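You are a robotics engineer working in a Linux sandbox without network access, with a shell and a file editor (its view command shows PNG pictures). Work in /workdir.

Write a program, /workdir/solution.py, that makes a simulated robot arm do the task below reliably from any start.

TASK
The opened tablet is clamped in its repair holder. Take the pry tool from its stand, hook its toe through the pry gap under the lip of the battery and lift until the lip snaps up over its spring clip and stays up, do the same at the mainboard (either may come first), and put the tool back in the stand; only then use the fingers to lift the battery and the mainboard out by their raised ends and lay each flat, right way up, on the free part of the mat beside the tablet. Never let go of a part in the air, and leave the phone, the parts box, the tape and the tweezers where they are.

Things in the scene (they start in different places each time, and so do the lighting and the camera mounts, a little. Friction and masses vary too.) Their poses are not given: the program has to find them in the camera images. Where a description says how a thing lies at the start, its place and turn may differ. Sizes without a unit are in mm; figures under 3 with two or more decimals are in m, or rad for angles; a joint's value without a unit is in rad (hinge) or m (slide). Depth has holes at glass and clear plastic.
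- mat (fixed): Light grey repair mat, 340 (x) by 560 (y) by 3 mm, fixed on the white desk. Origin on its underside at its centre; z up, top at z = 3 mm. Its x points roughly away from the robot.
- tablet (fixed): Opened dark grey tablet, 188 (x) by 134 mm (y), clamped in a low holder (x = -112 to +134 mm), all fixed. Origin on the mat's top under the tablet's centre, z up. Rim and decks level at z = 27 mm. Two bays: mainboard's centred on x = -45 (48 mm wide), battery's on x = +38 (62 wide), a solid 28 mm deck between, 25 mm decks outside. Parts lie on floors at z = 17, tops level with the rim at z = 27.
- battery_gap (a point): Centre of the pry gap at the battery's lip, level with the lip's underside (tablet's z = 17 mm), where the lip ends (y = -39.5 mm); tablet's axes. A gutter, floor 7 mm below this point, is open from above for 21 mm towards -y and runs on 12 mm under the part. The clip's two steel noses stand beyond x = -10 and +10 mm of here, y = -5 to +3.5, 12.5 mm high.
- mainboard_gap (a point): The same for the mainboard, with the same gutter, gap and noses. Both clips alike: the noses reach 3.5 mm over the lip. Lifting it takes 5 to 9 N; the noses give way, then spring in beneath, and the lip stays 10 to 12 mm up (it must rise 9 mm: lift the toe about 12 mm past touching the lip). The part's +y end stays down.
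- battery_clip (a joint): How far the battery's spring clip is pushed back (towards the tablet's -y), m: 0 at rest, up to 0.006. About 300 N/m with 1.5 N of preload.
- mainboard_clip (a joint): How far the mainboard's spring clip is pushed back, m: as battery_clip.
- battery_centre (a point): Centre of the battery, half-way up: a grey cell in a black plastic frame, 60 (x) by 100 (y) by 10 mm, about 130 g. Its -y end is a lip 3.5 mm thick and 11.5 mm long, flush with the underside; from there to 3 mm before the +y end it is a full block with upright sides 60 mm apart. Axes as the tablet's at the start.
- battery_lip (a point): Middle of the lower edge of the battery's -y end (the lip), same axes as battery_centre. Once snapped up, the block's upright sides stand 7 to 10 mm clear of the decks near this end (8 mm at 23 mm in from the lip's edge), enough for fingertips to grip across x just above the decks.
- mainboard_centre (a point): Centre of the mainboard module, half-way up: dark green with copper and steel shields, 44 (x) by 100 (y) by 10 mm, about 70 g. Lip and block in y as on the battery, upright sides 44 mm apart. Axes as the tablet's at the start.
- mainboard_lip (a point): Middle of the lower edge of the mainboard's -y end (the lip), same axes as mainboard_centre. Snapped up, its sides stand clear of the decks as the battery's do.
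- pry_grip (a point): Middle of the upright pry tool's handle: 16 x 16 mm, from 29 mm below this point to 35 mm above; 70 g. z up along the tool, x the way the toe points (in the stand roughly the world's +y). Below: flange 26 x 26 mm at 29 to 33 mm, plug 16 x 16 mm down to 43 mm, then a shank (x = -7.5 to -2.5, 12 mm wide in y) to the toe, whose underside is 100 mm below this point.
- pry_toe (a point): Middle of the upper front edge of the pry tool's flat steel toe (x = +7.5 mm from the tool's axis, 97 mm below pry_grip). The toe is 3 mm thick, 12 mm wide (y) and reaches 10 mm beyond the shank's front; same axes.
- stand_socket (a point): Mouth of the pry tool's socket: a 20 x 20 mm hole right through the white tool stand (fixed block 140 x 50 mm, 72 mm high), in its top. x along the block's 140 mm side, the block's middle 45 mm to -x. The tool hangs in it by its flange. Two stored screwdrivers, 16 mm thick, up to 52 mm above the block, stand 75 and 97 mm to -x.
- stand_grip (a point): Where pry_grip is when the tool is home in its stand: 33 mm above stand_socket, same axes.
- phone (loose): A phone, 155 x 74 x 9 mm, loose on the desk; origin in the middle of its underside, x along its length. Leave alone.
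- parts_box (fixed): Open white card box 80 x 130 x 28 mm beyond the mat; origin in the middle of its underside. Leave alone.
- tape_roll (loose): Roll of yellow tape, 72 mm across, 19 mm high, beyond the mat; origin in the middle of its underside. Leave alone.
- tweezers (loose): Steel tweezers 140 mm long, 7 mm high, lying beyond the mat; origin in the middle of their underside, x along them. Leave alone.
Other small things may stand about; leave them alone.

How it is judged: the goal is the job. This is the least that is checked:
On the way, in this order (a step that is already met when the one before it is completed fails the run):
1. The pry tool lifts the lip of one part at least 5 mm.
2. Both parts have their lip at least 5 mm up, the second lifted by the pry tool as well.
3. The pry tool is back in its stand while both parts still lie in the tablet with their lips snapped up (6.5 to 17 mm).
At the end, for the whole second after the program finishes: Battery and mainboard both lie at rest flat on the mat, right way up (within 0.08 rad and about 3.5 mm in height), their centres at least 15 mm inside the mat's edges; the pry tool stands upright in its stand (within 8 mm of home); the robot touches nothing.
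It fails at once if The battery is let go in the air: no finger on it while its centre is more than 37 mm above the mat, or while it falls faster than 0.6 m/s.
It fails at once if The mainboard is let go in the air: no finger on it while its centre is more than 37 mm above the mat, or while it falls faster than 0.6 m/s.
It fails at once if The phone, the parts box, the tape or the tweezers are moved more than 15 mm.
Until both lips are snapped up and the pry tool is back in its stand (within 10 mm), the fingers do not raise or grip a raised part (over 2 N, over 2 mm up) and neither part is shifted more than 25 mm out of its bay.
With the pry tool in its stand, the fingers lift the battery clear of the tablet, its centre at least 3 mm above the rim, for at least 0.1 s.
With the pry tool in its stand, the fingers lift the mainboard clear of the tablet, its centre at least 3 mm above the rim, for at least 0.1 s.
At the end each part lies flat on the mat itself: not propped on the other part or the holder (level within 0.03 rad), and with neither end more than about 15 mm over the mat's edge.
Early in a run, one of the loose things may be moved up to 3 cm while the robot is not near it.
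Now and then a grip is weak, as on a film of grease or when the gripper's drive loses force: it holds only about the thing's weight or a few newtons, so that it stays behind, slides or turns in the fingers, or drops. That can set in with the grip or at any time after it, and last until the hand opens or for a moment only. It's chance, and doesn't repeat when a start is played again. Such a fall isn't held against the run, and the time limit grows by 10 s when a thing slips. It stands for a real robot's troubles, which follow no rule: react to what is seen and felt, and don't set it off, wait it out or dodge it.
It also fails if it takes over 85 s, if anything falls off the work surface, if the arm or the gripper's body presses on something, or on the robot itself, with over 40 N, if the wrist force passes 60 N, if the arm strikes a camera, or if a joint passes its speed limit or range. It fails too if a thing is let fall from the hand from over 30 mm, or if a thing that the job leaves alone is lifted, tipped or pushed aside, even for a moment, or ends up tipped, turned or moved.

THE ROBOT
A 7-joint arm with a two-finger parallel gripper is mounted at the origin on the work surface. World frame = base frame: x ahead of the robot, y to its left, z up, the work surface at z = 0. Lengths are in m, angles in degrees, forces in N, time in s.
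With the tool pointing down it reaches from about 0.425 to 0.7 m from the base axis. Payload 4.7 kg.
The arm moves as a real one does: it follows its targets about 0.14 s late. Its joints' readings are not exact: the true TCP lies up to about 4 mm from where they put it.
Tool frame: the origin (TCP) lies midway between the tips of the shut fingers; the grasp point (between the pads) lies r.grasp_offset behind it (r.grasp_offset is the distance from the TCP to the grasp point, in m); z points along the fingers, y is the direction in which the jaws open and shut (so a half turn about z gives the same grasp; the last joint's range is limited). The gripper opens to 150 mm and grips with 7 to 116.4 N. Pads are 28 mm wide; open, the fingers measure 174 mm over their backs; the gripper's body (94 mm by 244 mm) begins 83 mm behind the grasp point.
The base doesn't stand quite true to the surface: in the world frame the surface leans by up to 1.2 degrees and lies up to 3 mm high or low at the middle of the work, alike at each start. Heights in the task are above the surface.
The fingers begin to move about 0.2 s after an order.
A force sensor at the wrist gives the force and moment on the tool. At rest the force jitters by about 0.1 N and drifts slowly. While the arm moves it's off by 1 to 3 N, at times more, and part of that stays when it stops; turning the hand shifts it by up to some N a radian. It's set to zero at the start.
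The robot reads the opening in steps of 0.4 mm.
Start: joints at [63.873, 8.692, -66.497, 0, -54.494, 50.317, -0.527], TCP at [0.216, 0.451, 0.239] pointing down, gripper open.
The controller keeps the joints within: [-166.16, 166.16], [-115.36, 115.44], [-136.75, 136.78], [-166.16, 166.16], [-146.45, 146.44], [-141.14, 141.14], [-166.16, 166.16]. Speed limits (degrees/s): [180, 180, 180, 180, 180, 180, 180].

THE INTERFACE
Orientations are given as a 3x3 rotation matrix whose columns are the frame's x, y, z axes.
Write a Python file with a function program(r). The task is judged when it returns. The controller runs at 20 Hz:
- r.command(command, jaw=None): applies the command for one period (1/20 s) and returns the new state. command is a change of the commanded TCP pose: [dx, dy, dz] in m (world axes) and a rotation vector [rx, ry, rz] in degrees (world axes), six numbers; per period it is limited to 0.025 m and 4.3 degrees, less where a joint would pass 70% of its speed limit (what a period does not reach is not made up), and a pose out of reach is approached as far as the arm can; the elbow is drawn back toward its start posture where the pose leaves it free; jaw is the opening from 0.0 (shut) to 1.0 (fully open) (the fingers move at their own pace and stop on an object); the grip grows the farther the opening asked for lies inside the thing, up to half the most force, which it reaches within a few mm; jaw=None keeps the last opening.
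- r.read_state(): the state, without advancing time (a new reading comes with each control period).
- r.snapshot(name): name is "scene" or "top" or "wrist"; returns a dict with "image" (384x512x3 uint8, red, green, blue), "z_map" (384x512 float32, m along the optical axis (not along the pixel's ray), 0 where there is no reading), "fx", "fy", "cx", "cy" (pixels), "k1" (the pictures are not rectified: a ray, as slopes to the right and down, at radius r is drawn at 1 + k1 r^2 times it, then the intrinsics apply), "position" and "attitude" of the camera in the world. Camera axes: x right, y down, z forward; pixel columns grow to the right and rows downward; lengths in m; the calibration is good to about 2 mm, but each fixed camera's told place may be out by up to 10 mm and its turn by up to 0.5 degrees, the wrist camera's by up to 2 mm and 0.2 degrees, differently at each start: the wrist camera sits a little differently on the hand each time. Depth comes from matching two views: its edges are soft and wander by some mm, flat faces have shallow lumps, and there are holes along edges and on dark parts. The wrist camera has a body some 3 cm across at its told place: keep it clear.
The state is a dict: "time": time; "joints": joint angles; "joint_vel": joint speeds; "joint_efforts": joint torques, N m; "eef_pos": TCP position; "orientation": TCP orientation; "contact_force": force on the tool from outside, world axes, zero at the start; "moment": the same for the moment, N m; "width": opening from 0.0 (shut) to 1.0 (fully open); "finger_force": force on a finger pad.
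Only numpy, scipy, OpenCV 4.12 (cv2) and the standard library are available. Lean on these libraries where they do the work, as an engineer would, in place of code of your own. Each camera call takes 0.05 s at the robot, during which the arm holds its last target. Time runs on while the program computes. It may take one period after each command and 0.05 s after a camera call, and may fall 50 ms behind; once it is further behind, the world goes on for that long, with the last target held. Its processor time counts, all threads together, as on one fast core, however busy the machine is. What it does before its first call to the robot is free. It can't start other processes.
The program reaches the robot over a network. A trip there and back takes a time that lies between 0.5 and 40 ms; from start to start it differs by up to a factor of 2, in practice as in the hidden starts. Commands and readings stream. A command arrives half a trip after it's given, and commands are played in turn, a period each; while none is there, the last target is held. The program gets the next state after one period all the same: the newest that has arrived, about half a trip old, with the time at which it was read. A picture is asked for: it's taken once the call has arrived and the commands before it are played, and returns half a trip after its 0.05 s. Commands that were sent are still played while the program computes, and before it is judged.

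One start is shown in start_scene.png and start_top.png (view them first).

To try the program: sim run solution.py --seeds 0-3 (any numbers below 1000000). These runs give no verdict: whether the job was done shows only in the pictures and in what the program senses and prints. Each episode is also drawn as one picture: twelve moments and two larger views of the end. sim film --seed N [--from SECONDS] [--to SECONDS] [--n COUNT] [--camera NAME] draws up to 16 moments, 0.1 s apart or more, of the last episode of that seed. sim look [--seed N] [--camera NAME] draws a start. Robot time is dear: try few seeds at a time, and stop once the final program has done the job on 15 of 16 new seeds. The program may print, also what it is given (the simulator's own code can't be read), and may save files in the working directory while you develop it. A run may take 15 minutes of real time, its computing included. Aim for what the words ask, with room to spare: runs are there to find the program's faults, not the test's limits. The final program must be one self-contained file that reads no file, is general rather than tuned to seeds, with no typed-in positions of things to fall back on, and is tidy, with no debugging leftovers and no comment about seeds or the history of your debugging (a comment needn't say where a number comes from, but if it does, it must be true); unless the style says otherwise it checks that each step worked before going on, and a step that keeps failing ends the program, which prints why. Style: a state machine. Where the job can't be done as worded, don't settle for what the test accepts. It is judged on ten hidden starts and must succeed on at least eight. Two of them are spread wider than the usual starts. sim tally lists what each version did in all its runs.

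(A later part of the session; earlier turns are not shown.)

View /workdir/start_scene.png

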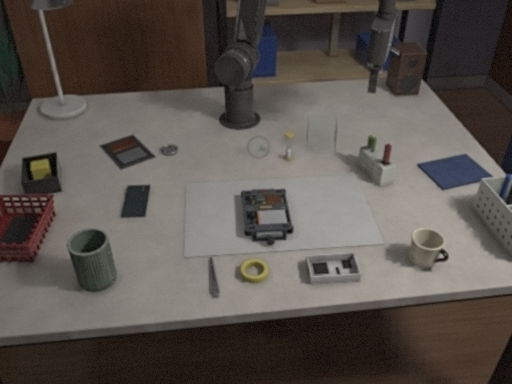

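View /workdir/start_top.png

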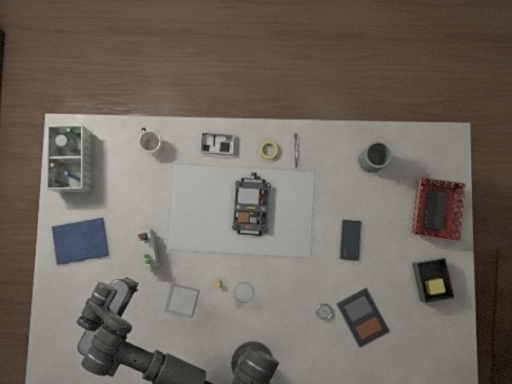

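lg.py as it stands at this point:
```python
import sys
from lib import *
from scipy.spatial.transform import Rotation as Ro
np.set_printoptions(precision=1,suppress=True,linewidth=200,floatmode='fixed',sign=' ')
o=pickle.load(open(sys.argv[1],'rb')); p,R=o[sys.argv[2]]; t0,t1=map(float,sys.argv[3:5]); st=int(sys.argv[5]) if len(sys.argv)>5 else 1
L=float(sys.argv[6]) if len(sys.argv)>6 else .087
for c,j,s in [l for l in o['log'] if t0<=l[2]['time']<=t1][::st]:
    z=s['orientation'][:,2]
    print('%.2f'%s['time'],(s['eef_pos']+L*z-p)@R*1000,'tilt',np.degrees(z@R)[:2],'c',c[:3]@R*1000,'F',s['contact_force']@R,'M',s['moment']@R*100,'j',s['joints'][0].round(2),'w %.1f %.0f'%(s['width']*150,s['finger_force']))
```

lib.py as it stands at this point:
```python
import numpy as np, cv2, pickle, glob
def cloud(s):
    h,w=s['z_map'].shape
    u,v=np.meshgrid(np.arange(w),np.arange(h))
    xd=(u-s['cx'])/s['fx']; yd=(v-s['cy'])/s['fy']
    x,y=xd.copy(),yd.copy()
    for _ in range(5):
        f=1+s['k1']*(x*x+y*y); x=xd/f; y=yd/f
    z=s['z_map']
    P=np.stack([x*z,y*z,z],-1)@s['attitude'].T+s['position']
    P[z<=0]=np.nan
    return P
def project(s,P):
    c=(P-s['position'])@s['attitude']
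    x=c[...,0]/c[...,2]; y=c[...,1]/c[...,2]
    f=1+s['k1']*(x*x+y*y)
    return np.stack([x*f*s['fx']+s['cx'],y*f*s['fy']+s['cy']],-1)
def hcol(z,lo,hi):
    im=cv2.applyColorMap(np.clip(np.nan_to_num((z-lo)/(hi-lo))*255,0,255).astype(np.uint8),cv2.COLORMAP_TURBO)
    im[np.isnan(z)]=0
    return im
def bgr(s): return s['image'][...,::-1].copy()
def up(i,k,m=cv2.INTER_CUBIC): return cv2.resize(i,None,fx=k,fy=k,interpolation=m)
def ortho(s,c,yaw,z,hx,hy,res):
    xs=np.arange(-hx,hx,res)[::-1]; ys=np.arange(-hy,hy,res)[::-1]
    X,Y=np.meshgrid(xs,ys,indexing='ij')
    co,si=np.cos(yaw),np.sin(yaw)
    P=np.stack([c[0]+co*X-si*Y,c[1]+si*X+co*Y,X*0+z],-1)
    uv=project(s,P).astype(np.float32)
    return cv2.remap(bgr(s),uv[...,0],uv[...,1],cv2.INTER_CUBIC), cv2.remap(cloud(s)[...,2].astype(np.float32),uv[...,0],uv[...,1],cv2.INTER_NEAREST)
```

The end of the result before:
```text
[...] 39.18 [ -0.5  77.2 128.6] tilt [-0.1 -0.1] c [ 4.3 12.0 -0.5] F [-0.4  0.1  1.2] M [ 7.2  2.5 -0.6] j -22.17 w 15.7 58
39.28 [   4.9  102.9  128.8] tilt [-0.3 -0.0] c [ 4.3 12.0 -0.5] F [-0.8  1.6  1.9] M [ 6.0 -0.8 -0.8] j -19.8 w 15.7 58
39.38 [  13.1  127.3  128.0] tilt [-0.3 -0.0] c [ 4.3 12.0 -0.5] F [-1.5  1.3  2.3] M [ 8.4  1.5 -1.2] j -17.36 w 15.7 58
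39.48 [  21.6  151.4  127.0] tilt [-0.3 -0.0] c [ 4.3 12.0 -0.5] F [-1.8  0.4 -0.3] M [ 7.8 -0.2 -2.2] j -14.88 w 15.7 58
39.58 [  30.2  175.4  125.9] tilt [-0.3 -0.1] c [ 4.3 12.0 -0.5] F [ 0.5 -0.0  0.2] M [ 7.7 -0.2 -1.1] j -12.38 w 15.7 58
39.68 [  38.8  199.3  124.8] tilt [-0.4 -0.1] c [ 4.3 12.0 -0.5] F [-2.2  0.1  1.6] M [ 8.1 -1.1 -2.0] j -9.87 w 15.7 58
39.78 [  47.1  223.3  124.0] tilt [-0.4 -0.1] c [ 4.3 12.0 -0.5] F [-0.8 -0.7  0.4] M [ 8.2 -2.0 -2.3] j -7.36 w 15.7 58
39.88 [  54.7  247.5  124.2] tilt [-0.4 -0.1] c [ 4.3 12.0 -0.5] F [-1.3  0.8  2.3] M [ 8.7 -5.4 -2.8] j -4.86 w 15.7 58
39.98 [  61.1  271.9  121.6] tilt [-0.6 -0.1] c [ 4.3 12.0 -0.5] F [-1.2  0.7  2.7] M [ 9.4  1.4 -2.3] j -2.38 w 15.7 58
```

```bash
cd /workdir; python3 lg.py d/r_63677.pkl tablet 11.3 13.2 1 | cut -c1-170;  python3 lg.py d/r_76837.pkl tablet 40 41.4 2 | cut -c1-170; python3 - <<'E'
from lib import *
for f in ('63677','76837'):
    o=pickle.load(open('d/r_%s.pkl'%f,'rb'))
    print([(round(l[2]['time'],2),l[2]['contact_force'].round().tolist()) for l in o['log'] if np.linalg.norm(l[2]['contact_force'])>14][:30])
    print([(round(l[2]['time'],2),round(l[2]['finger_force'])) for i,l in enumerate(o['log']) if all(k[1]==0 for k in o['log'][max(0,i-12):i+1]) and l[2]['finger_force']<50][::3])
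E
```

```text
11.32 [ 100.2 -225.2  108.4] tilt [ 0.7 -0.3] c [-4.7 12.0 -0.6] F [ 0.1 -1.2  2.2] M [ 5.3  3.6  1.5] j -14.03 w 15.7 58
11.37 [  95.7 -213.2  107.9] tilt [ 0.7 -0.3] c [-4.7 12.0 -0.6] F [-1.5  1.3  0.6] M [ 5.3  4.6  1.2] j -12.88 w 15.7 58
11.42 [  91.1 -201.1  107.4] tilt [ 0.8 -0.3] c [-4.7 12.0 -0.6] F [-0.5 -0.3  1.5] M [ 5.2  4.3  1.2] j -11.71 w 15.7 58
11.47 [  86.6 -189.0  106.9] tilt [ 0.8 -0.3] c [-4.7 12.0 -0.6] F [-0.5  0.4  1.6] M [ 5.0  5.2  1.2] j -10.51 w 15.7 58
11.52 [  82.1 -176.9  106.3] tilt [ 0.9 -0.2] c [-4.7 12.0 -0.6] F [-1.6 -0.4  1.7] M [ 5.4  4.0  1.8] j -9.3 w 15.7 58
11.57 [  77.5 -164.9  105.8] tilt [ 0.9 -0.2] c [-4.7 12.0 -0.6] F [-1.5 -1.0  0.7] M [ 4.4  4.6  1.3] j -8.06 w 15.7 58
11.62 [  73.0 -152.8  105.3] tilt [ 1.0 -0.2] c [-4.7 12.0 -0.6] F [-0.2 -0.7  2.6] M [ 5.5  5.1  0.4] j -6.8 w 15.7 58
11.67 [  68.5 -140.7  104.7] tilt [ 1.0 -0.2] c [-4.7 12.0 -0.6] F [-1.6 -0.2  2.0] M [ 4.7  5.3  1.7] j -5.51 w 15.7 58
11.72 [  63.9 -128.6  104.2] tilt [ 1.1 -0.2] c [-4.7 12.0 -0.6] F [-1.8 -1.1  2.7] M [ 5.4  6.0  1.8] j -4.21 w 15.7 58
11.77 [  59.4 -116.5  103.7] tilt [ 1.1 -0.2] c [-4.7 12.0 -0.6] F [-0.9 -2.3 -0.0] M [ 5.8  5.1  1.7] j -2.88 w 15.7 58
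11.82 [  54.7 -104.4  103.1] tilt [ 1.1 -0.2] c [-4.7 12.0 -0.6] F [-0.6 -1.5  0.8] M [ 5.6  4.8  1.3] j -1.54 w 15.7 58
11.87 [ 50.1 -92.3 102.6] tilt [ 1.2 -0.2] c [-4.7 12.0 -0.6] F [-2.1 -0.2  1.6] M [ 5.5  6.0  1.4] j -0.18 w 15.7 58
11.92 [ 45.3 -80.2 102.0] tilt [ 1.2 -0.2] c [-4.7 12.0 -0.6] F [-0.3 -0.0  3.1] M [ 5.2  5.8  1.3] j 1.2 w 15.7 58
11.97 [ 40.5 -68.0 101.5] tilt [ 1.2 -0.2] c [-4.7 12.0 -0.6] F [ 0.6  1.0  2.2] M [ 5.4  5.1  1.1] j 2.59 w 15.7 58
12.02 [ 35.7 -55.9 100.9] tilt [ 1.2 -0.2] c [-4.7 12.0 -0.6] F [-1.5  0.4  1.7] M [ 5.6  6.2  1.9] j 3.99 w 15.7 58
12.07 [ 30.8 -43.7 100.3] tilt [ 1.2 -0.2] c [-4.7 12.0 -0.6] F [-0.6  0.2  0.9] M [ 4.9  5.3  1.5] j 5.41 w 15.7 58
12.12 [ 25.8 -31.6  99.7] tilt [ 1.2 -0.2] c [-4.7 12.0 -0.6] F [-0.8  0.8  3.1] M [ 5.7  5.8  1.8] j 6.83 w 15.7 58
12.17 [ 20.8 -19.5  99.2] tilt [ 1.1 -0.2] c [-4.7 12.0 -0.6] F [-1.0  0.6  1.3] M [ 5.7  5.5  1.6] j 8.26 w 15.7 58
12.22 [15.9 -7.3 98.6] tilt [ 1.1 -0.3] c [-4.6 11.7 -1.0] F [ 1.3  1.0  3.2] M [ 5.8  6.5  0.8] j 9.7 w 15.7 58
12.27 [ 11.1   4.9  98.0] tilt [ 1.1 -0.3] c [-4.3 11.0 -2.0] F [-0.6  0.2  2.2] M [ 6.1  6.8  1.7] j 11.14 w 15.7 58
12.32 [  6.3  17.0  97.2] tilt [ 1.1 -0.3] c [-3.7  9.6 -3.5] F [-0.4  0.4  1.7] M [ 6.5  3.4  1.7] j 12.58 w 15.7 58
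12.37 [  1.4  29.0  96.3] tilt [ 1.2 -0.2] c [-2.9  7.8 -5.1] F [-1.0  0.7  1.7] M [ 7.5  5.5  0.9] j 14.01 w 16.0 18
12.42 [-3.6 40.9 95.0] tilt [ 1.2 -0.2] c [-2.1  5.6 -6.2] F [ 0.2 -0.2  2.3] M [ 7.3  3.3  0.8] j 15.42 w 16.0 7
12.47 [-9.1 52.6 92.8] tilt [ 1.3 -0.2] c [-1.3  3.5 -6.4] F [-2.1 -0.6  3.1] M [ 6.4  7.0  0.2] j 16.84 w 16.0 6
12.52 [-14.6  63.3  89.1] tilt [ 1.2 -0.2] c [-0.6  1.8 -5.7] F [-5.7  7.1  2.8] M [ 90.5  50.7   3.0] j 18.09 w 16.0 6
12.57 [-16.5  67.7  84.0] tilt [ 1.2 -0.2] c [-0.2  0.7 -4.3] F [-0.5 -1.6  1.6] M [-2.1  1.8  0.1] j 18.71 w 15.7 58
12.62 [-18.1  71.6  78.2] tilt [ 1.2 -0.2] c [-0.0  0.1 -2.6] F [ 0.5 -0.8  0.6] M [-1.6 -1.9  0.1] j 19.18 w 15.7 58
12.67 [-20.1  75.1  72.9] tilt [ 1.1 -0.2] c [ 0.0 -0.0 -1.1] F [-2.8  3.4  0.4] M [ 34.4  20.9   1.4] j 19.59 w 15.7 58
12.72 [-20.4  76.3  68.7] tilt [ 1.1 -0.3] c [ 0.0 -0.0 -0.2] F [-2.1  0.8  1.6] M [ 12.5  13.2   0.5] j 19.75 w 15.7 58
12.77 [-19.7  76.9  65.1] tilt [ 1.2 -0.2] c [ 0.0  0.0  0.0] F [-1.2  0.6  1.4] M [ 9.7  4.9  1.4] j 19.78 w 15.7 58
12.82 [-19.4  76.9  62.4] tilt [ 1.2 -0.2] c [ 0.0  0.0  0.0] F [-0.6  0.0  1.6] M [ 4.9  4.2  1.5] j 19.77 w 15.7 58
12.87 [-19.1  76.8  60.7] tilt [ 1.2 -0.2] c [ 0.0  0.0  0.0] F [-1.6  0.6  1.5] M [ 6.5  7.0  1.7] j 19.77 w 15.7 58
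12.92 [-18.8  76.8  59.6] tilt [ 1.2 -0.3] c [ 0.0  0.0  0.0] F [-1.5  0.5  2.1] M [ 7.9  6.3  1.4] j 19.78 w 15.7 58
12.97 [-18.5  76.6  58.8] tilt [ 1.3 -0.3] c [ 0.0  0.0  0.0] F [-1.4  0.5  2.1] M [ 8.5  7.1  1.7] j 19.75 w 15.7 58
13.02 [-18.1  76.2  58.2] tilt [ 1.3 -0.3] c [ 0.0  0.0  0.0] F [-0.7  0.2  2.0] M [ 6.9  7.1  1.6] j 19.7 w 15.7 58
13.07 [-17.8  75.6  57.8] tilt [ 1.3 -0.3] c [ 0.0  0.0  0.0] F [-1.1 -0.3  2.2] M [ 6.2  6.5  1.1] j 19.65 w 15.7 58
13.12 [-17.6  75.2  57.4] tilt [ 1.3 -0.3] c [ 0.0  0.0  0.0] F [-1.5 -0.1  2.3] M [ 5.6  6.4  1.8] j 19.59 w 15.7 58
13.17 [-17.3  74.8  57.2] tilt [ 1.3 -0.3] c [ 0.0  0.0  0.0] F [-1.2  0.1  2.4] M [ 6.0  6.3  0.9] j 19.54 w 15.7 58
40.03 [  -8.3 -131.4  104.2] tilt [-0.2 -0.2] c [-1.1 12.7 -0.5] F [-2.7  0.1  1.6] M [ 7.6  6.3 -1.8] j -1.15 w 15.7 58
40.13 [ -10.2 -106.3  103.3] tilt [-0.2 -0.2] c [-1.1 12.7 -0.5] F [-1.8 -0.4  3.6] M [ 8.9  0.1 -0.9] j 1.29 w 15.7 58
40.23 [-12.2 -81.1 102.4] tilt [-0.2 -0.2] c [-1.1 12.7 -0.5] F [-2.6 -1.4  1.8] M [ 8.8  0.7 -1.9] j 3.68 w 16.0 8
40.33 [-14.3 -56.0 101.4] tilt [-0.2 -0.3] c [-1.1 12.7 -0.5] F [-1.7 -1.1  1.5] M [ 9.5  0.8 -2.0] j 6.03 w 16.0 8
40.43 [-16.4 -30.9 100.5] tilt [-0.3 -0.3] c [-1.1 12.7 -0.5] F [-2.4 -0.7  2.0] M [ 8.9  0.3 -1.0] j 8.32 w 16.0 8
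40.53 [-18.4  -5.7  99.5] tilt [-0.3 -0.3] c [-1.0 12.6 -0.7] F [-1.3  1.2 -0.3] M [ 9.5 -0.1 -1.2] j 10.56 w 16.0 8
40.63 [-20.4  19.5  98.4] tilt [-0.3 -0.3] c [-0.9 10.8 -2.8] F [ 0.2 -0.3  1.1] M [10.0 -0.8 -0.8] j 12.72 w 16.0 8
40.73 [-22.1  44.5  95.8] tilt [-0.2 -0.2] c [-0.6  6.9 -5.7] F [-0.8  0.1  1.5] M [ 9.9 -1.2 -1.2] j 14.81 w 16.0 8
40.83 [-23.3  69.6  88.5] tilt [ 0.1 -0.0] c [-0.2  2.6 -6.0] F [-1.2  0.9  1.4] M [10.5 -2.3 -1.4] j 16.82 w 16.0 8
40.93 [-28.7  82.2  78.7] tilt [-0.3 -0.2] c [-0.0  0.3 -3.2] F [-1.8  0.5 -0.9] M [10.3  7.6 -0.6] j 17.96 w 16.0 8
41.03 [-26.3  88.3  73.1] tilt [ 0.0  0.0] c [ 0.0 -0.0 -0.5] F [-2.2  0.8  2.7] M [17.5  3.3 -0.9] j 18.31 w 16.0 8
41.13 [-22.2  90.3  65.9] tilt [ 0.3  0.2] c [ 0.0  0.0  0.0] F [-0.0  0.5  0.4] M [ 12.1 -12.2  -1.3] j 18.28 w 16.0 8
41.23 [-21.9  88.9  62.1] tilt [ 0.2  0.1] c [ 0.0  0.0  0.0] F [-1.7 -0.1  1.8] M [ 7.7  3.7 -1.6] j 18.17 w 16.0 8
41.33 [-21.5  88.3  60.3] tilt [ 0.1  0.1] c [ 0.0  0.0  0.0] F [-1.4  0.4  1.3] M [ 7.1 -1.6 -0.6] j 18.1 w 16.0 8
[(22.95, [-10.0, -12.0, 2.0]), (63.61, [-9.0, 5.0, 15.0]), (65.24, [-1.0, -16.0, -0.0]), (65.79, [-5.0, 17.0, 4.0]), (78.62, [-15.0, 5.0, 23.0]), (78.67, [-22.0, 8.0, 27.0]), (78.72, [-23.0, 11.0, 29.0]), (78.77, [-24.0, 11.0, 30.0]), (78.82, [-23.0, 11.0, 30.0]), (78.87, [-24.0, 12.0, 30.0]), (78.92, [-23.0, 11.0, 30.0]), (78.97, [-24.0, 12.0, 30.0]), (79.02, [-23.0, 12.0, 29.0]), (79.07, [-22.0, 12.0, 29.0]), (79.12, [-14.0, 10.0, 18.0]), (83.78, [-2.0, 1.0, 17.0]), (83.93, [-2.0, 0.0, 15.0]), (84.08, [-0.0, 0.0, 14.0]), (94.57, [-3.0, 1.0, 18.0]), (94.87, [-8.0, 3.0, 19.0])]
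[(12.37, 18), (12.52, 6), (85.92, 0), (86.07, 0), (86.22, 0), (86.37, 0), (86.52, 0), (86.67, 0), (86.82, 0)]
[(44.24, [-7.0, -14.0, 0.0]), (50.71, [-10.0, -11.0, 2.0]), (83.72, [4.0, 3.0, 14.0]), (83.77, [4.0, 3.0, 15.0]), (83.82, [4.0, 3.0, 14.0])]
[(40.18, 12), (40.33, 8), (40.48, 8), (40.63, 8), (40.78, 8), (40.93, 8), (41.08, 8), (41.23, 8), (41.38, 8), (41.53, 8), (41.84, 8), (41.99, 8), (42.14, 8), (42.29, 8), (42.44, 8), (42.59, 8), (42.74, 8), (42.89, 8), (43.04, 8), (43.19, 8), (43.34, 8), (43.49, 8), (43.64, 8), (43.79, 8), (43.94, 8), (44.09, 8), (44.24, 8)]
```

```bash
cd /workdir; python3 lg.py d/r_63677.pkl tablet 77.4 79.4 1 0| cut -c1-170; python3 lg.py d/r_63677.pkl tablet 62.8 64.0 1 0| cut -c1-170;python3 lg.py d/r_63677.pkl tablet 22.3 23.2 1 0| cut -c1-170; python3 - <<'E'
from lib import *
o=pickle.load(open('d/r_63677.pkl','rb'))
for l in o['log']:
    if abs(l[2]['time']-78.7)<.03: print(l[2]['joints'],l[2]['eef_pos'])
E
```

```text
77.42 [  43.7  149.7    5.7] tilt [-0.0  0.4] c [ 0.0  0.0  0.0] F [-0.4  0.6  1.6] M [-0.1  1.0 -0.4] j 22.11 w 59.7 58
77.47 [  43.7  149.7    5.7] tilt [-0.0  0.4] c [ 0.0  0.0  0.0] F [-0.4  0.5  1.7] M [-1.0  0.5  0.5] j 22.11 w 59.7 58
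77.52 [  43.8  149.7    5.6] tilt [-0.0  0.4] c [ 0.0 -0.0 -0.1] F [-0.5  0.8  1.9] M [-0.9 -0.0  0.5] j 22.11 w 59.7 58
77.57 [  43.8  149.7    5.6] tilt [-0.0  0.4] c [ 0.0 -0.0 -0.3] F [-0.5  0.7  1.6] M [-0.0  1.0 -0.2] j 22.11 w 59.7 58
77.62 [  43.8  149.7    5.6] tilt [ 0.0  0.4] c [ 0.0 -0.0 -0.5] F [-0.4  0.7  1.5] M [-1.5 -0.1  0.4] j 22.11 w 59.7 58
77.67 [  43.8  149.7    5.4] tilt [ 0.0  0.4] c [ 0.0 -0.0 -0.6] F [-0.4  0.6  1.6] M [-0.4  0.4 -0.0] j 22.11 w 59.7 58
77.72 [  43.7  149.7    5.1] tilt [-0.0  0.4] c [ 0.0 -0.0 -0.6] F [-0.5  0.5  1.7] M [ 0.0  1.0  0.3] j 22.11 w 59.7 58
77.77 [  43.7  149.6    4.6] tilt [-0.0  0.3] c [ 0.0 -0.0 -0.6] F [-0.4  0.5  1.9] M [-1.8 -0.2  0.1] j 22.11 w 59.7 58
77.82 [  43.5  149.5    4.0] tilt [-0.0  0.3] c [ 0.0 -0.0 -0.6] F [-0.0  0.4  1.5] M [-1.7  0.9 -0.6] j 22.11 w 59.7 58
77.87 [  43.4  149.4    3.4] tilt [-0.1  0.3] c [ 0.0 -0.0 -0.6] F [-0.5  0.3  1.3] M [-1.0  0.9 -0.6] j 22.11 w 59.7 58
77.92 [  43.4  149.4    2.8] tilt [-0.1  0.3] c [ 0.0 -0.0 -0.6] F [-0.8  0.2  1.4] M [-2.2  1.2  0.3] j 22.11 w 59.7 58
77.97 [  43.5  149.5    2.3] tilt [-0.0  0.3] c [ 0.0 -0.0 -0.6] F [-0.1  0.6  1.6] M [-1.0  0.7  0.1] j 22.11 w 59.7 58
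78.02 [  43.6  149.5    1.7] tilt [-0.0  0.3] c [ 0.0 -0.0 -0.6] F [-0.3  0.5  2.1] M [ 0.3  0.2  0.4] j 22.11 w 59.7 58
78.07 [  43.6  149.5    1.1] tilt [-0.0  0.3] c [ 0.0 -0.0 -0.6] F [-0.3  0.5  2.1] M [-1.4 -0.3 -0.5] j 22.11 w 59.7 58
78.12 [  43.6  149.5    0.5] tilt [-0.0  0.3] c [ 0.0 -0.0 -0.6] F [-0.8  0.3  1.8] M [-0.6  0.9 -0.1] j 22.11 w 59.7 58
78.17 [ 43.7 149.5  -0.1] tilt [-0.0  0.3] c [ 0.0 -0.0 -0.6] F [-0.6  0.2  1.6] M [-0.7  0.5 -0.0] j 22.11 w 59.7 58
78.22 [ 43.7 149.5  -0.3] tilt [-0.0  0.3] c [ 0.0 -0.0 -0.6] F [-0.4  0.4  3.0] M [-4.0  2.1 -0.8] j 22.11 w 59.7 58
78.27 [ 43.7 149.5  -0.3] tilt [-0.0  0.3] c [ 0.0 -0.0 -0.6] F [-1.0  0.3  6.7] M [-5.2 -3.0 -1.0] j 22.11 w 59.7 60
78.32 [ 43.7 149.5  -0.4] tilt [-0.1  0.3] c [-0.1  0.0  3.9] F [-1.4  0.0  9.7] M [-15.6   0.7  -1.4] j 22.11 w 59.7 61
78.37 [ 43.7 149.5  -0.4] tilt [-0.1  0.3] c [ 0.0  0.0  0.0] F [-1.6 -0.1 10.1] M [-17.9   3.3  -1.4] j 22.12 w 59.7 62
78.42 [ 43.7 149.5  -0.4] tilt [-0.1  0.3] c [ 0.0  0.0  0.0] F [-2.0  0.1 10.0] M [-13.6   5.7  -1.4] j 22.11 w 59.7 62
78.47 [ 43.7 149.6  -0.4] tilt [-0.1  0.3] c [ 0.0  0.0  0.0] F [-1.9  0.3 10.0] M [-15.5   4.1  -1.5] j 22.12 w 59.7 62
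78.52 [ 43.7 149.5  -0.4] tilt [-0.1  0.3] c [ 0.0  0.0  0.0] F [-1.9 -0.0  9.9] M [-16.0   3.9  -1.7] j 22.12 w 59.7 62
78.57 [ 43.4 149.5  -0.4] tilt [-0.1  0.3] c [ 0.0  0.0  0.0] F [-3.5  1.1 12.5] M [ 9.5 67.0 -1.4] j 22.11 w 60.4 5
78.62 [ 40.4 149.3  -0.2] tilt [-0.4  0.2] c [ 0.0  0.0  0.0] F [-16.4   2.2  23.0] M [ 18.5 298.8  -0.9] j 22.2 w 67.0 10
78.67 [  37.7  148.8    0.0] tilt [-0.8  0.0] c [ 0.0  0.0  0.0] F [-23.4   4.7  26.8] M [  84.0  418.4    0.1] j 22.25 w 72.8 12
78.72 [  36.9  148.6    0.1] tilt [-0.9 -0.0] c [ 0.0  0.0  0.0] F [-25.4   7.4  28.3] M [ 175.9  495.0   17.3] j 22.25 w 74.6 13
78.77 [  36.6  148.6    0.1] tilt [-0.9 -0.0] c [ 0.0  0.0  0.0] F [-25.7   7.3  29.3] M [ 174.1  500.5   16.9] j 22.26 w 75.4 13
78.82 [  36.5  148.6    0.1] tilt [-0.9 -0.0] c [ 0.0  0.0  0.0] F [-25.5   6.7  29.4] M [ 149.7  486.0   13.6] j 22.28 w 75.7 13
78.87 [  36.4  148.5    0.1] tilt [-1.0 -0.0] c [ 0.0  0.0  0.0] F [-26.4   8.3  29.4] M [ 193.0  513.2   21.0] j 22.27 w 75.7 14
78.92 [  36.4  148.6    0.2] tilt [-1.0 -0.0] c [-0.0  0.0  0.4] F [-25.6   7.6  29.4] M [ 167.2  496.0   15.5] j 22.27 w 75.7 14
78.97 [  36.4  148.6    0.2] tilt [-1.0 -0.0] c [-0.0  0.0  1.6] F [-25.9   7.7  29.4] M [ 173.0  497.4   17.3] j 22.27 w 75.7 13
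79.02 [  36.4  148.5    0.1] tilt [-1.0 -0.0] c [-0.1  0.0  3.7] F [-25.7   8.2  28.9] M [ 188.8  499.5   20.3] j 22.27 w 75.7 13
79.07 [  36.4  148.5    0.2] tilt [-1.0 -0.0] c [-0.1  0.0  6.2] F [-23.9   8.5  28.2] M [ 192.4  457.7   19.8] j 22.27 w 75.7 13
79.12 [  36.9  148.3    0.2] tilt [-0.9 -0.0] c [-0.2  0.0  8.4] F [-16.2   7.4  18.0] M [ 165.4  309.3   25.4] j 22.26 w 75.7 8
79.17 [  39.7  147.1    0.3] tilt [-0.6 -0.0] c [-0.2 -0.3  9.4] F [-0.1 -1.6  0.6] M [-12.1 -13.1   3.4] j 22.13 w 75.7 0
79.22 [  43.3  146.0    2.5] tilt [-0.3  0.2] c [-0.1 -1.5  8.9] F [ 2.0  2.7 -2.5] M [ 20.1 -30.9   0.9] j 21.86 w 76.1 0
79.27 [  43.7  143.2    9.6] tilt [-0.4  0.1] c [-0.0 -3.5  7.5] F [-2.4  0.5  0.0] M [ 2.7  3.7 -0.6] j 21.61 w 76.1 0
79.32 [  43.9  140.9   19.7] tilt [-0.5  0.0] c [ 0.1 -5.8  5.9] F [-0.2  0.9  2.4] M [-0.3  2.1 -0.2] j 21.39 w 76.1 0
79.37 [  44.8  140.0   30.2] tilt [-0.3  0.1] c [ 0.2 -7.9  4.5] F [-0.5 -0.7  3.8] M [-1.6 -4.5 -0.3] j 21.31 w 76.1 0
62.81 [ 38.0 -11.9  32.7] tilt [-0.0  0.0] c [-0.0  0.0 -0.6] F [-0.8  0.5  2.4] M [ 3.7  1.2  0.4] j 8.08 w 76.1 0
62.86 [ 38.0 -11.9  32.1] tilt [-0.0  0.0] c [ 0.0  0.0 -0.6] F [-0.4  0.5  2.6] M [ 2.9  1.1 -0.1] j 8.08 w 76.1 0
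62.91 [ 38.0 -11.9  31.4] tilt [-0.0  0.0] c [ 0.0 -0.0 -0.6] F [-0.6  0.1  2.8] M [ 2.6 -0.0 -0.3] j 8.09 w 76.1 0
62.96 [ 38.0 -11.9  30.8] tilt [-0.0  0.0] c [ 0.0  0.0 -0.6] F [-0.6  0.1  2.9] M [ 3.1  0.9 -0.3] j 8.09 w 76.1 0
63.01 [ 38.0 -11.9  30.1] tilt [-0.0  0.0] c [-0.0 -0.0 -0.6] F [-0.1  0.3  3.0] M [ 3.1  0.3  0.3] j 8.09 w 76.1 0
63.06 [ 38.0 -11.9  29.5] tilt [-0.0  0.0] c [ 0.0  0.0 -0.6] F [-0.3  0.5  2.8] M [ 3.6  0.9  0.3] j 8.08 w 76.1 0
63.11 [ 38.0 -11.9  28.8] tilt [-0.0  0.0] c [ 0.0  0.0 -0.6] F [-0.2  0.9  2.8] M [ 4.1  1.3  0.8] j 8.09 w 76.1 0
63.16 [ 38.0 -11.9  28.2] tilt [-0.0  0.0] c [-0.0 -0.0 -0.6] F [-0.5  0.5  2.9] M [ 3.7  0.3  0.2] j 8.09 w 76.1 0
63.21 [ 38.0 -11.9  27.8] tilt [-0.0  0.0] c [ 0.0  0.0 -0.6] F [-0.7  0.4  4.8] M [ 1.4  2.7 -1.3] j 8.09 w 76.1 1
63.26 [ 38.2 -11.9  27.7] tilt [ 0.0  0.0] c [-0.0 -0.0  3.3] F [-1.2  0.6  7.4] M [ 3.5  1.7 -1.0] j 8.09 w 76.1 2
63.31 [ 38.3 -11.9  27.7] tilt [ 0.0  0.0] c [ 0.0  0.0  0.0] F [ 0.0  0.6  5.8] M [ 3.1  3.8  0.7] j 8.09 w 76.1 1
63.36 [ 38.3 -11.9  27.7] tilt [ 0.0  0.0] c [ 0.0  0.0  0.0] F [-1.1  0.7  9.4] M [-3.9 -7.2 -0.9] j 8.09 w 76.1 3
63.41 [ 38.3 -11.9  27.7] tilt [ 0.0  0.0] c [ 0.0  0.0  0.0] F [-1.2  0.5  9.4] M [  1.1 -15.0   0.3] j 8.09 w 76.1 3
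63.46 [ 38.2 -11.9  27.7] tilt [ 0.0  0.0] c [ 0.0  0.0  0.0] F [-1.1  0.4  7.2] M [ 1.2 -2.6 -0.3] j 8.09 w 76.1 2
63.51 [ 38.7 -11.8  27.6] tilt [ 0.1  0.0] c [ 0.0  0.0  0.0] F [-0.6 -0.9  8.1] M [-29.8 -23.2  -1.0] j 8.09 w 75.0 3
63.56 [ 39.6 -11.8  27.6] tilt [ 0.2  0.1] c [ 0.0  0.0  0.0] F [ 2.8  0.8  8.1] M [ 10.4   3.8   0.9] j 8.05 w 68.5 3
63.61 [ 38.4 -12.0  27.6] tilt [ 0.0  0.0] c [ 0.0  0.0  0.0] F [-9.7  3.2 14.9] M [ 24.6 -91.7   1.9] j 8.05 w 59.7 56
63.66 [ 38.6 -11.9  27.6] tilt [ 0.1  0.0] c [ 0.0  0.0  0.0] F [-0.6 -0.4  7.3] M [-34.3  -6.2  -0.9] j 8.07 w 59.3 59
63.71 [ 38.6 -11.9  27.6] tilt [ 0.1  0.0] c [ 0.0  0.0  0.0] F [-1.2  0.6  8.5] M [-8.1 -4.8  0.8] j 8.06 w 59.3 61
63.76 [ 38.6 -11.9  27.6] tilt [ 0.1  0.0] c [ 0.0  0.0  0.3] F [-0.6  0.5  8.1] M [-11.6 -13.5  -0.1] j 8.07 w 59.3 60
63.81 [ 38.6 -11.9  27.6] tilt [ 0.1  0.0] c [ 0.0 -0.0  1.1] F [-0.6  0.1  7.8] M [-14.9 -15.7  -0.1] j 8.07 w 59.3 60
63.86 [ 38.6 -11.9  27.6] tilt [ 0.1  0.0] c [-0.0 -0.0  1.9] F [-0.8  0.3  7.8] M [ -9.9 -12.5  -0.1] j 8.07 w 59.3 60
63.91 [ 38.6 -11.9  27.6] tilt [ 0.1  0.0] c [ 0.0  0.0  2.2] F [-0.9  0.4  7.9] M [ -9.2 -12.1   0.4] j 8.07 w 59.3 60
63.96 [ 38.6 -11.9  27.6] tilt [ 0.1  0.0] c [-0.0 -0.0  2.2] F [-0.7  0.4  7.7] M [-12.4 -16.1  -0.1] j 8.07 w 59.3 60
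22.30 [ 178.0 -400.4  102.6] tilt [ 3.8  1.7] c [-0.2 -0.0 12.0] F [-0.8 -1.2  0.7] M [-7.3 20.6 -0.4] j -29.92 w 40.1 0
22.35 [ 178.3 -401.0  110.1] tilt [ 3.4  1.5] c [-0.5 -0.3 12.1] F [-0.3  0.4  1.9] M [-4.3 15.1  0.6] j -29.76 w 40.1 0
22.40 [ 178.7 -401.2  119.7] tilt [ 3.0  1.2] c [-1.6 -1.2 10.6] F [ 0.4  0.0  2.0] M [  0.5  11.2   0.2] j -29.51 w 40.1 0
22.45 [ 179.1 -401.4  130.5] tilt [ 2.5  0.9] c [-3.6 -2.9  8.0] F [ 1.3  0.1  2.0] M [ 1.8  5.1 -0.3] j -29.23 w 40.1 0
22.50 [ 179.1 -401.8  141.5] tilt [ 2.0  0.6] c [-5.9 -4.8  4.9] F [ 0.6 -0.9  3.8] M [ 2.1 -0.2  0.4] j -28.97 w 40.1 0
22.55 [ 178.5 -402.1  151.4] tilt [ 1.6  0.3] c [-8.0 -6.5  2.2] F [-0.2 -0.1  4.6] M [ 2.9 -0.1  0.4] j -28.76 w 40.1 0
22.60 [ 177.4 -402.3  159.4] tilt [ 1.4  0.0] c [-9.2 -7.6  0.6] F [ 0.1 -1.0  5.2] M [ 2.6 -1.2 -0.2] j -28.59 w 40.1 0
22.65 [ 175.6 -402.2  163.7] tilt [ 1.3 -0.2] c [-9.4 -7.7  0.0] F [ 1.5  2.1  5.3] M [18.4 -7.8  2.1] j -28.49 w 40.1 0
22.70 [ 170.3 -404.6  165.4] tilt [ 1.0 -0.1] c [-8.4 -6.9 -0.0] F [ 5.1  5.1 -0.1] M [ 49.9 -42.3   3.3] j -28.82 w 40.1 0
22.75 [ 160.1 -413.0  168.4] tilt [ 0.6 -0.1] c [-6.6 -5.4 -0.0] F [ 0.3  1.3  1.8] M [ 10.0   4.2   0.5] j -29.64 w 40.1 0
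22.80 [ 149.8 -422.5  171.3] tilt [ 0.4 -0.2] c [-4.3 -3.5 -0.0] F [-0.1  1.5  5.0] M [ 3.9  5.2  0.1] j -30.61 w 40.1 0
22.85 [ 140.0 -431.6  172.4] tilt [ 0.2 -0.2] c [-2.2 -1.8 -0.0] F [-1.8  1.9  3.9] M [ 6.0  4.2  0.8] j -31.61 w 40.1 0
22.90 [ 130.9 -440.8  172.5] tilt [ 0.0 -0.1] c [-0.7 -0.6 -0.0] F [-2.5  0.4  2.6] M [-5.3 21.6  0.3] j -32.62 w 40.1 0
22.95 [ 123.9 -450.0  172.4] tilt [-0.2 -0.7] c [-0.1 -0.1 -0.0] F [ -7.9 -13.7   1.9] M [-144.3   71.2   -1.2] j -33.17 w 40.1 0
23.00 [ 122.0 -450.1  172.7] tilt [-0.1 -0.5] c [ 0.0  0.0  0.0] F [-2.0 -1.4  2.7] M [-8.6 13.4 -0.1] j -33.41 w 40.1 0
23.05 [ 121.7 -448.3  172.8] tilt [ 0.1 -0.2] c [ 0.0  0.0  0.0] F [ 2.7  8.3  3.0] M [ 94.6 -35.2   1.6] j -33.51 w 40.1 0
23.10 [ 120.9 -448.3  172.6] tilt [ 0.1 -0.2] c [ 0.0  0.0  0.0] F [ 1.1  4.3  2.7] M [ 47.4 -15.0   1.3] j -33.53 w 40.1 0
23.15 [ 120.3 -448.7  172.6] tilt [ 0.1 -0.2] c [ 0.0  0.0  0.0] F [ 0.6  3.2  2.7] M [34.0 -9.9  0.9] j -33.57 w 40.1 0
[ 22.25146343  32.6189682  -68.57014144   1.38164552 -41.59811998
  38.90441911 -59.03982148] [0.55716371 0.24423007 0.0031535 ]
```

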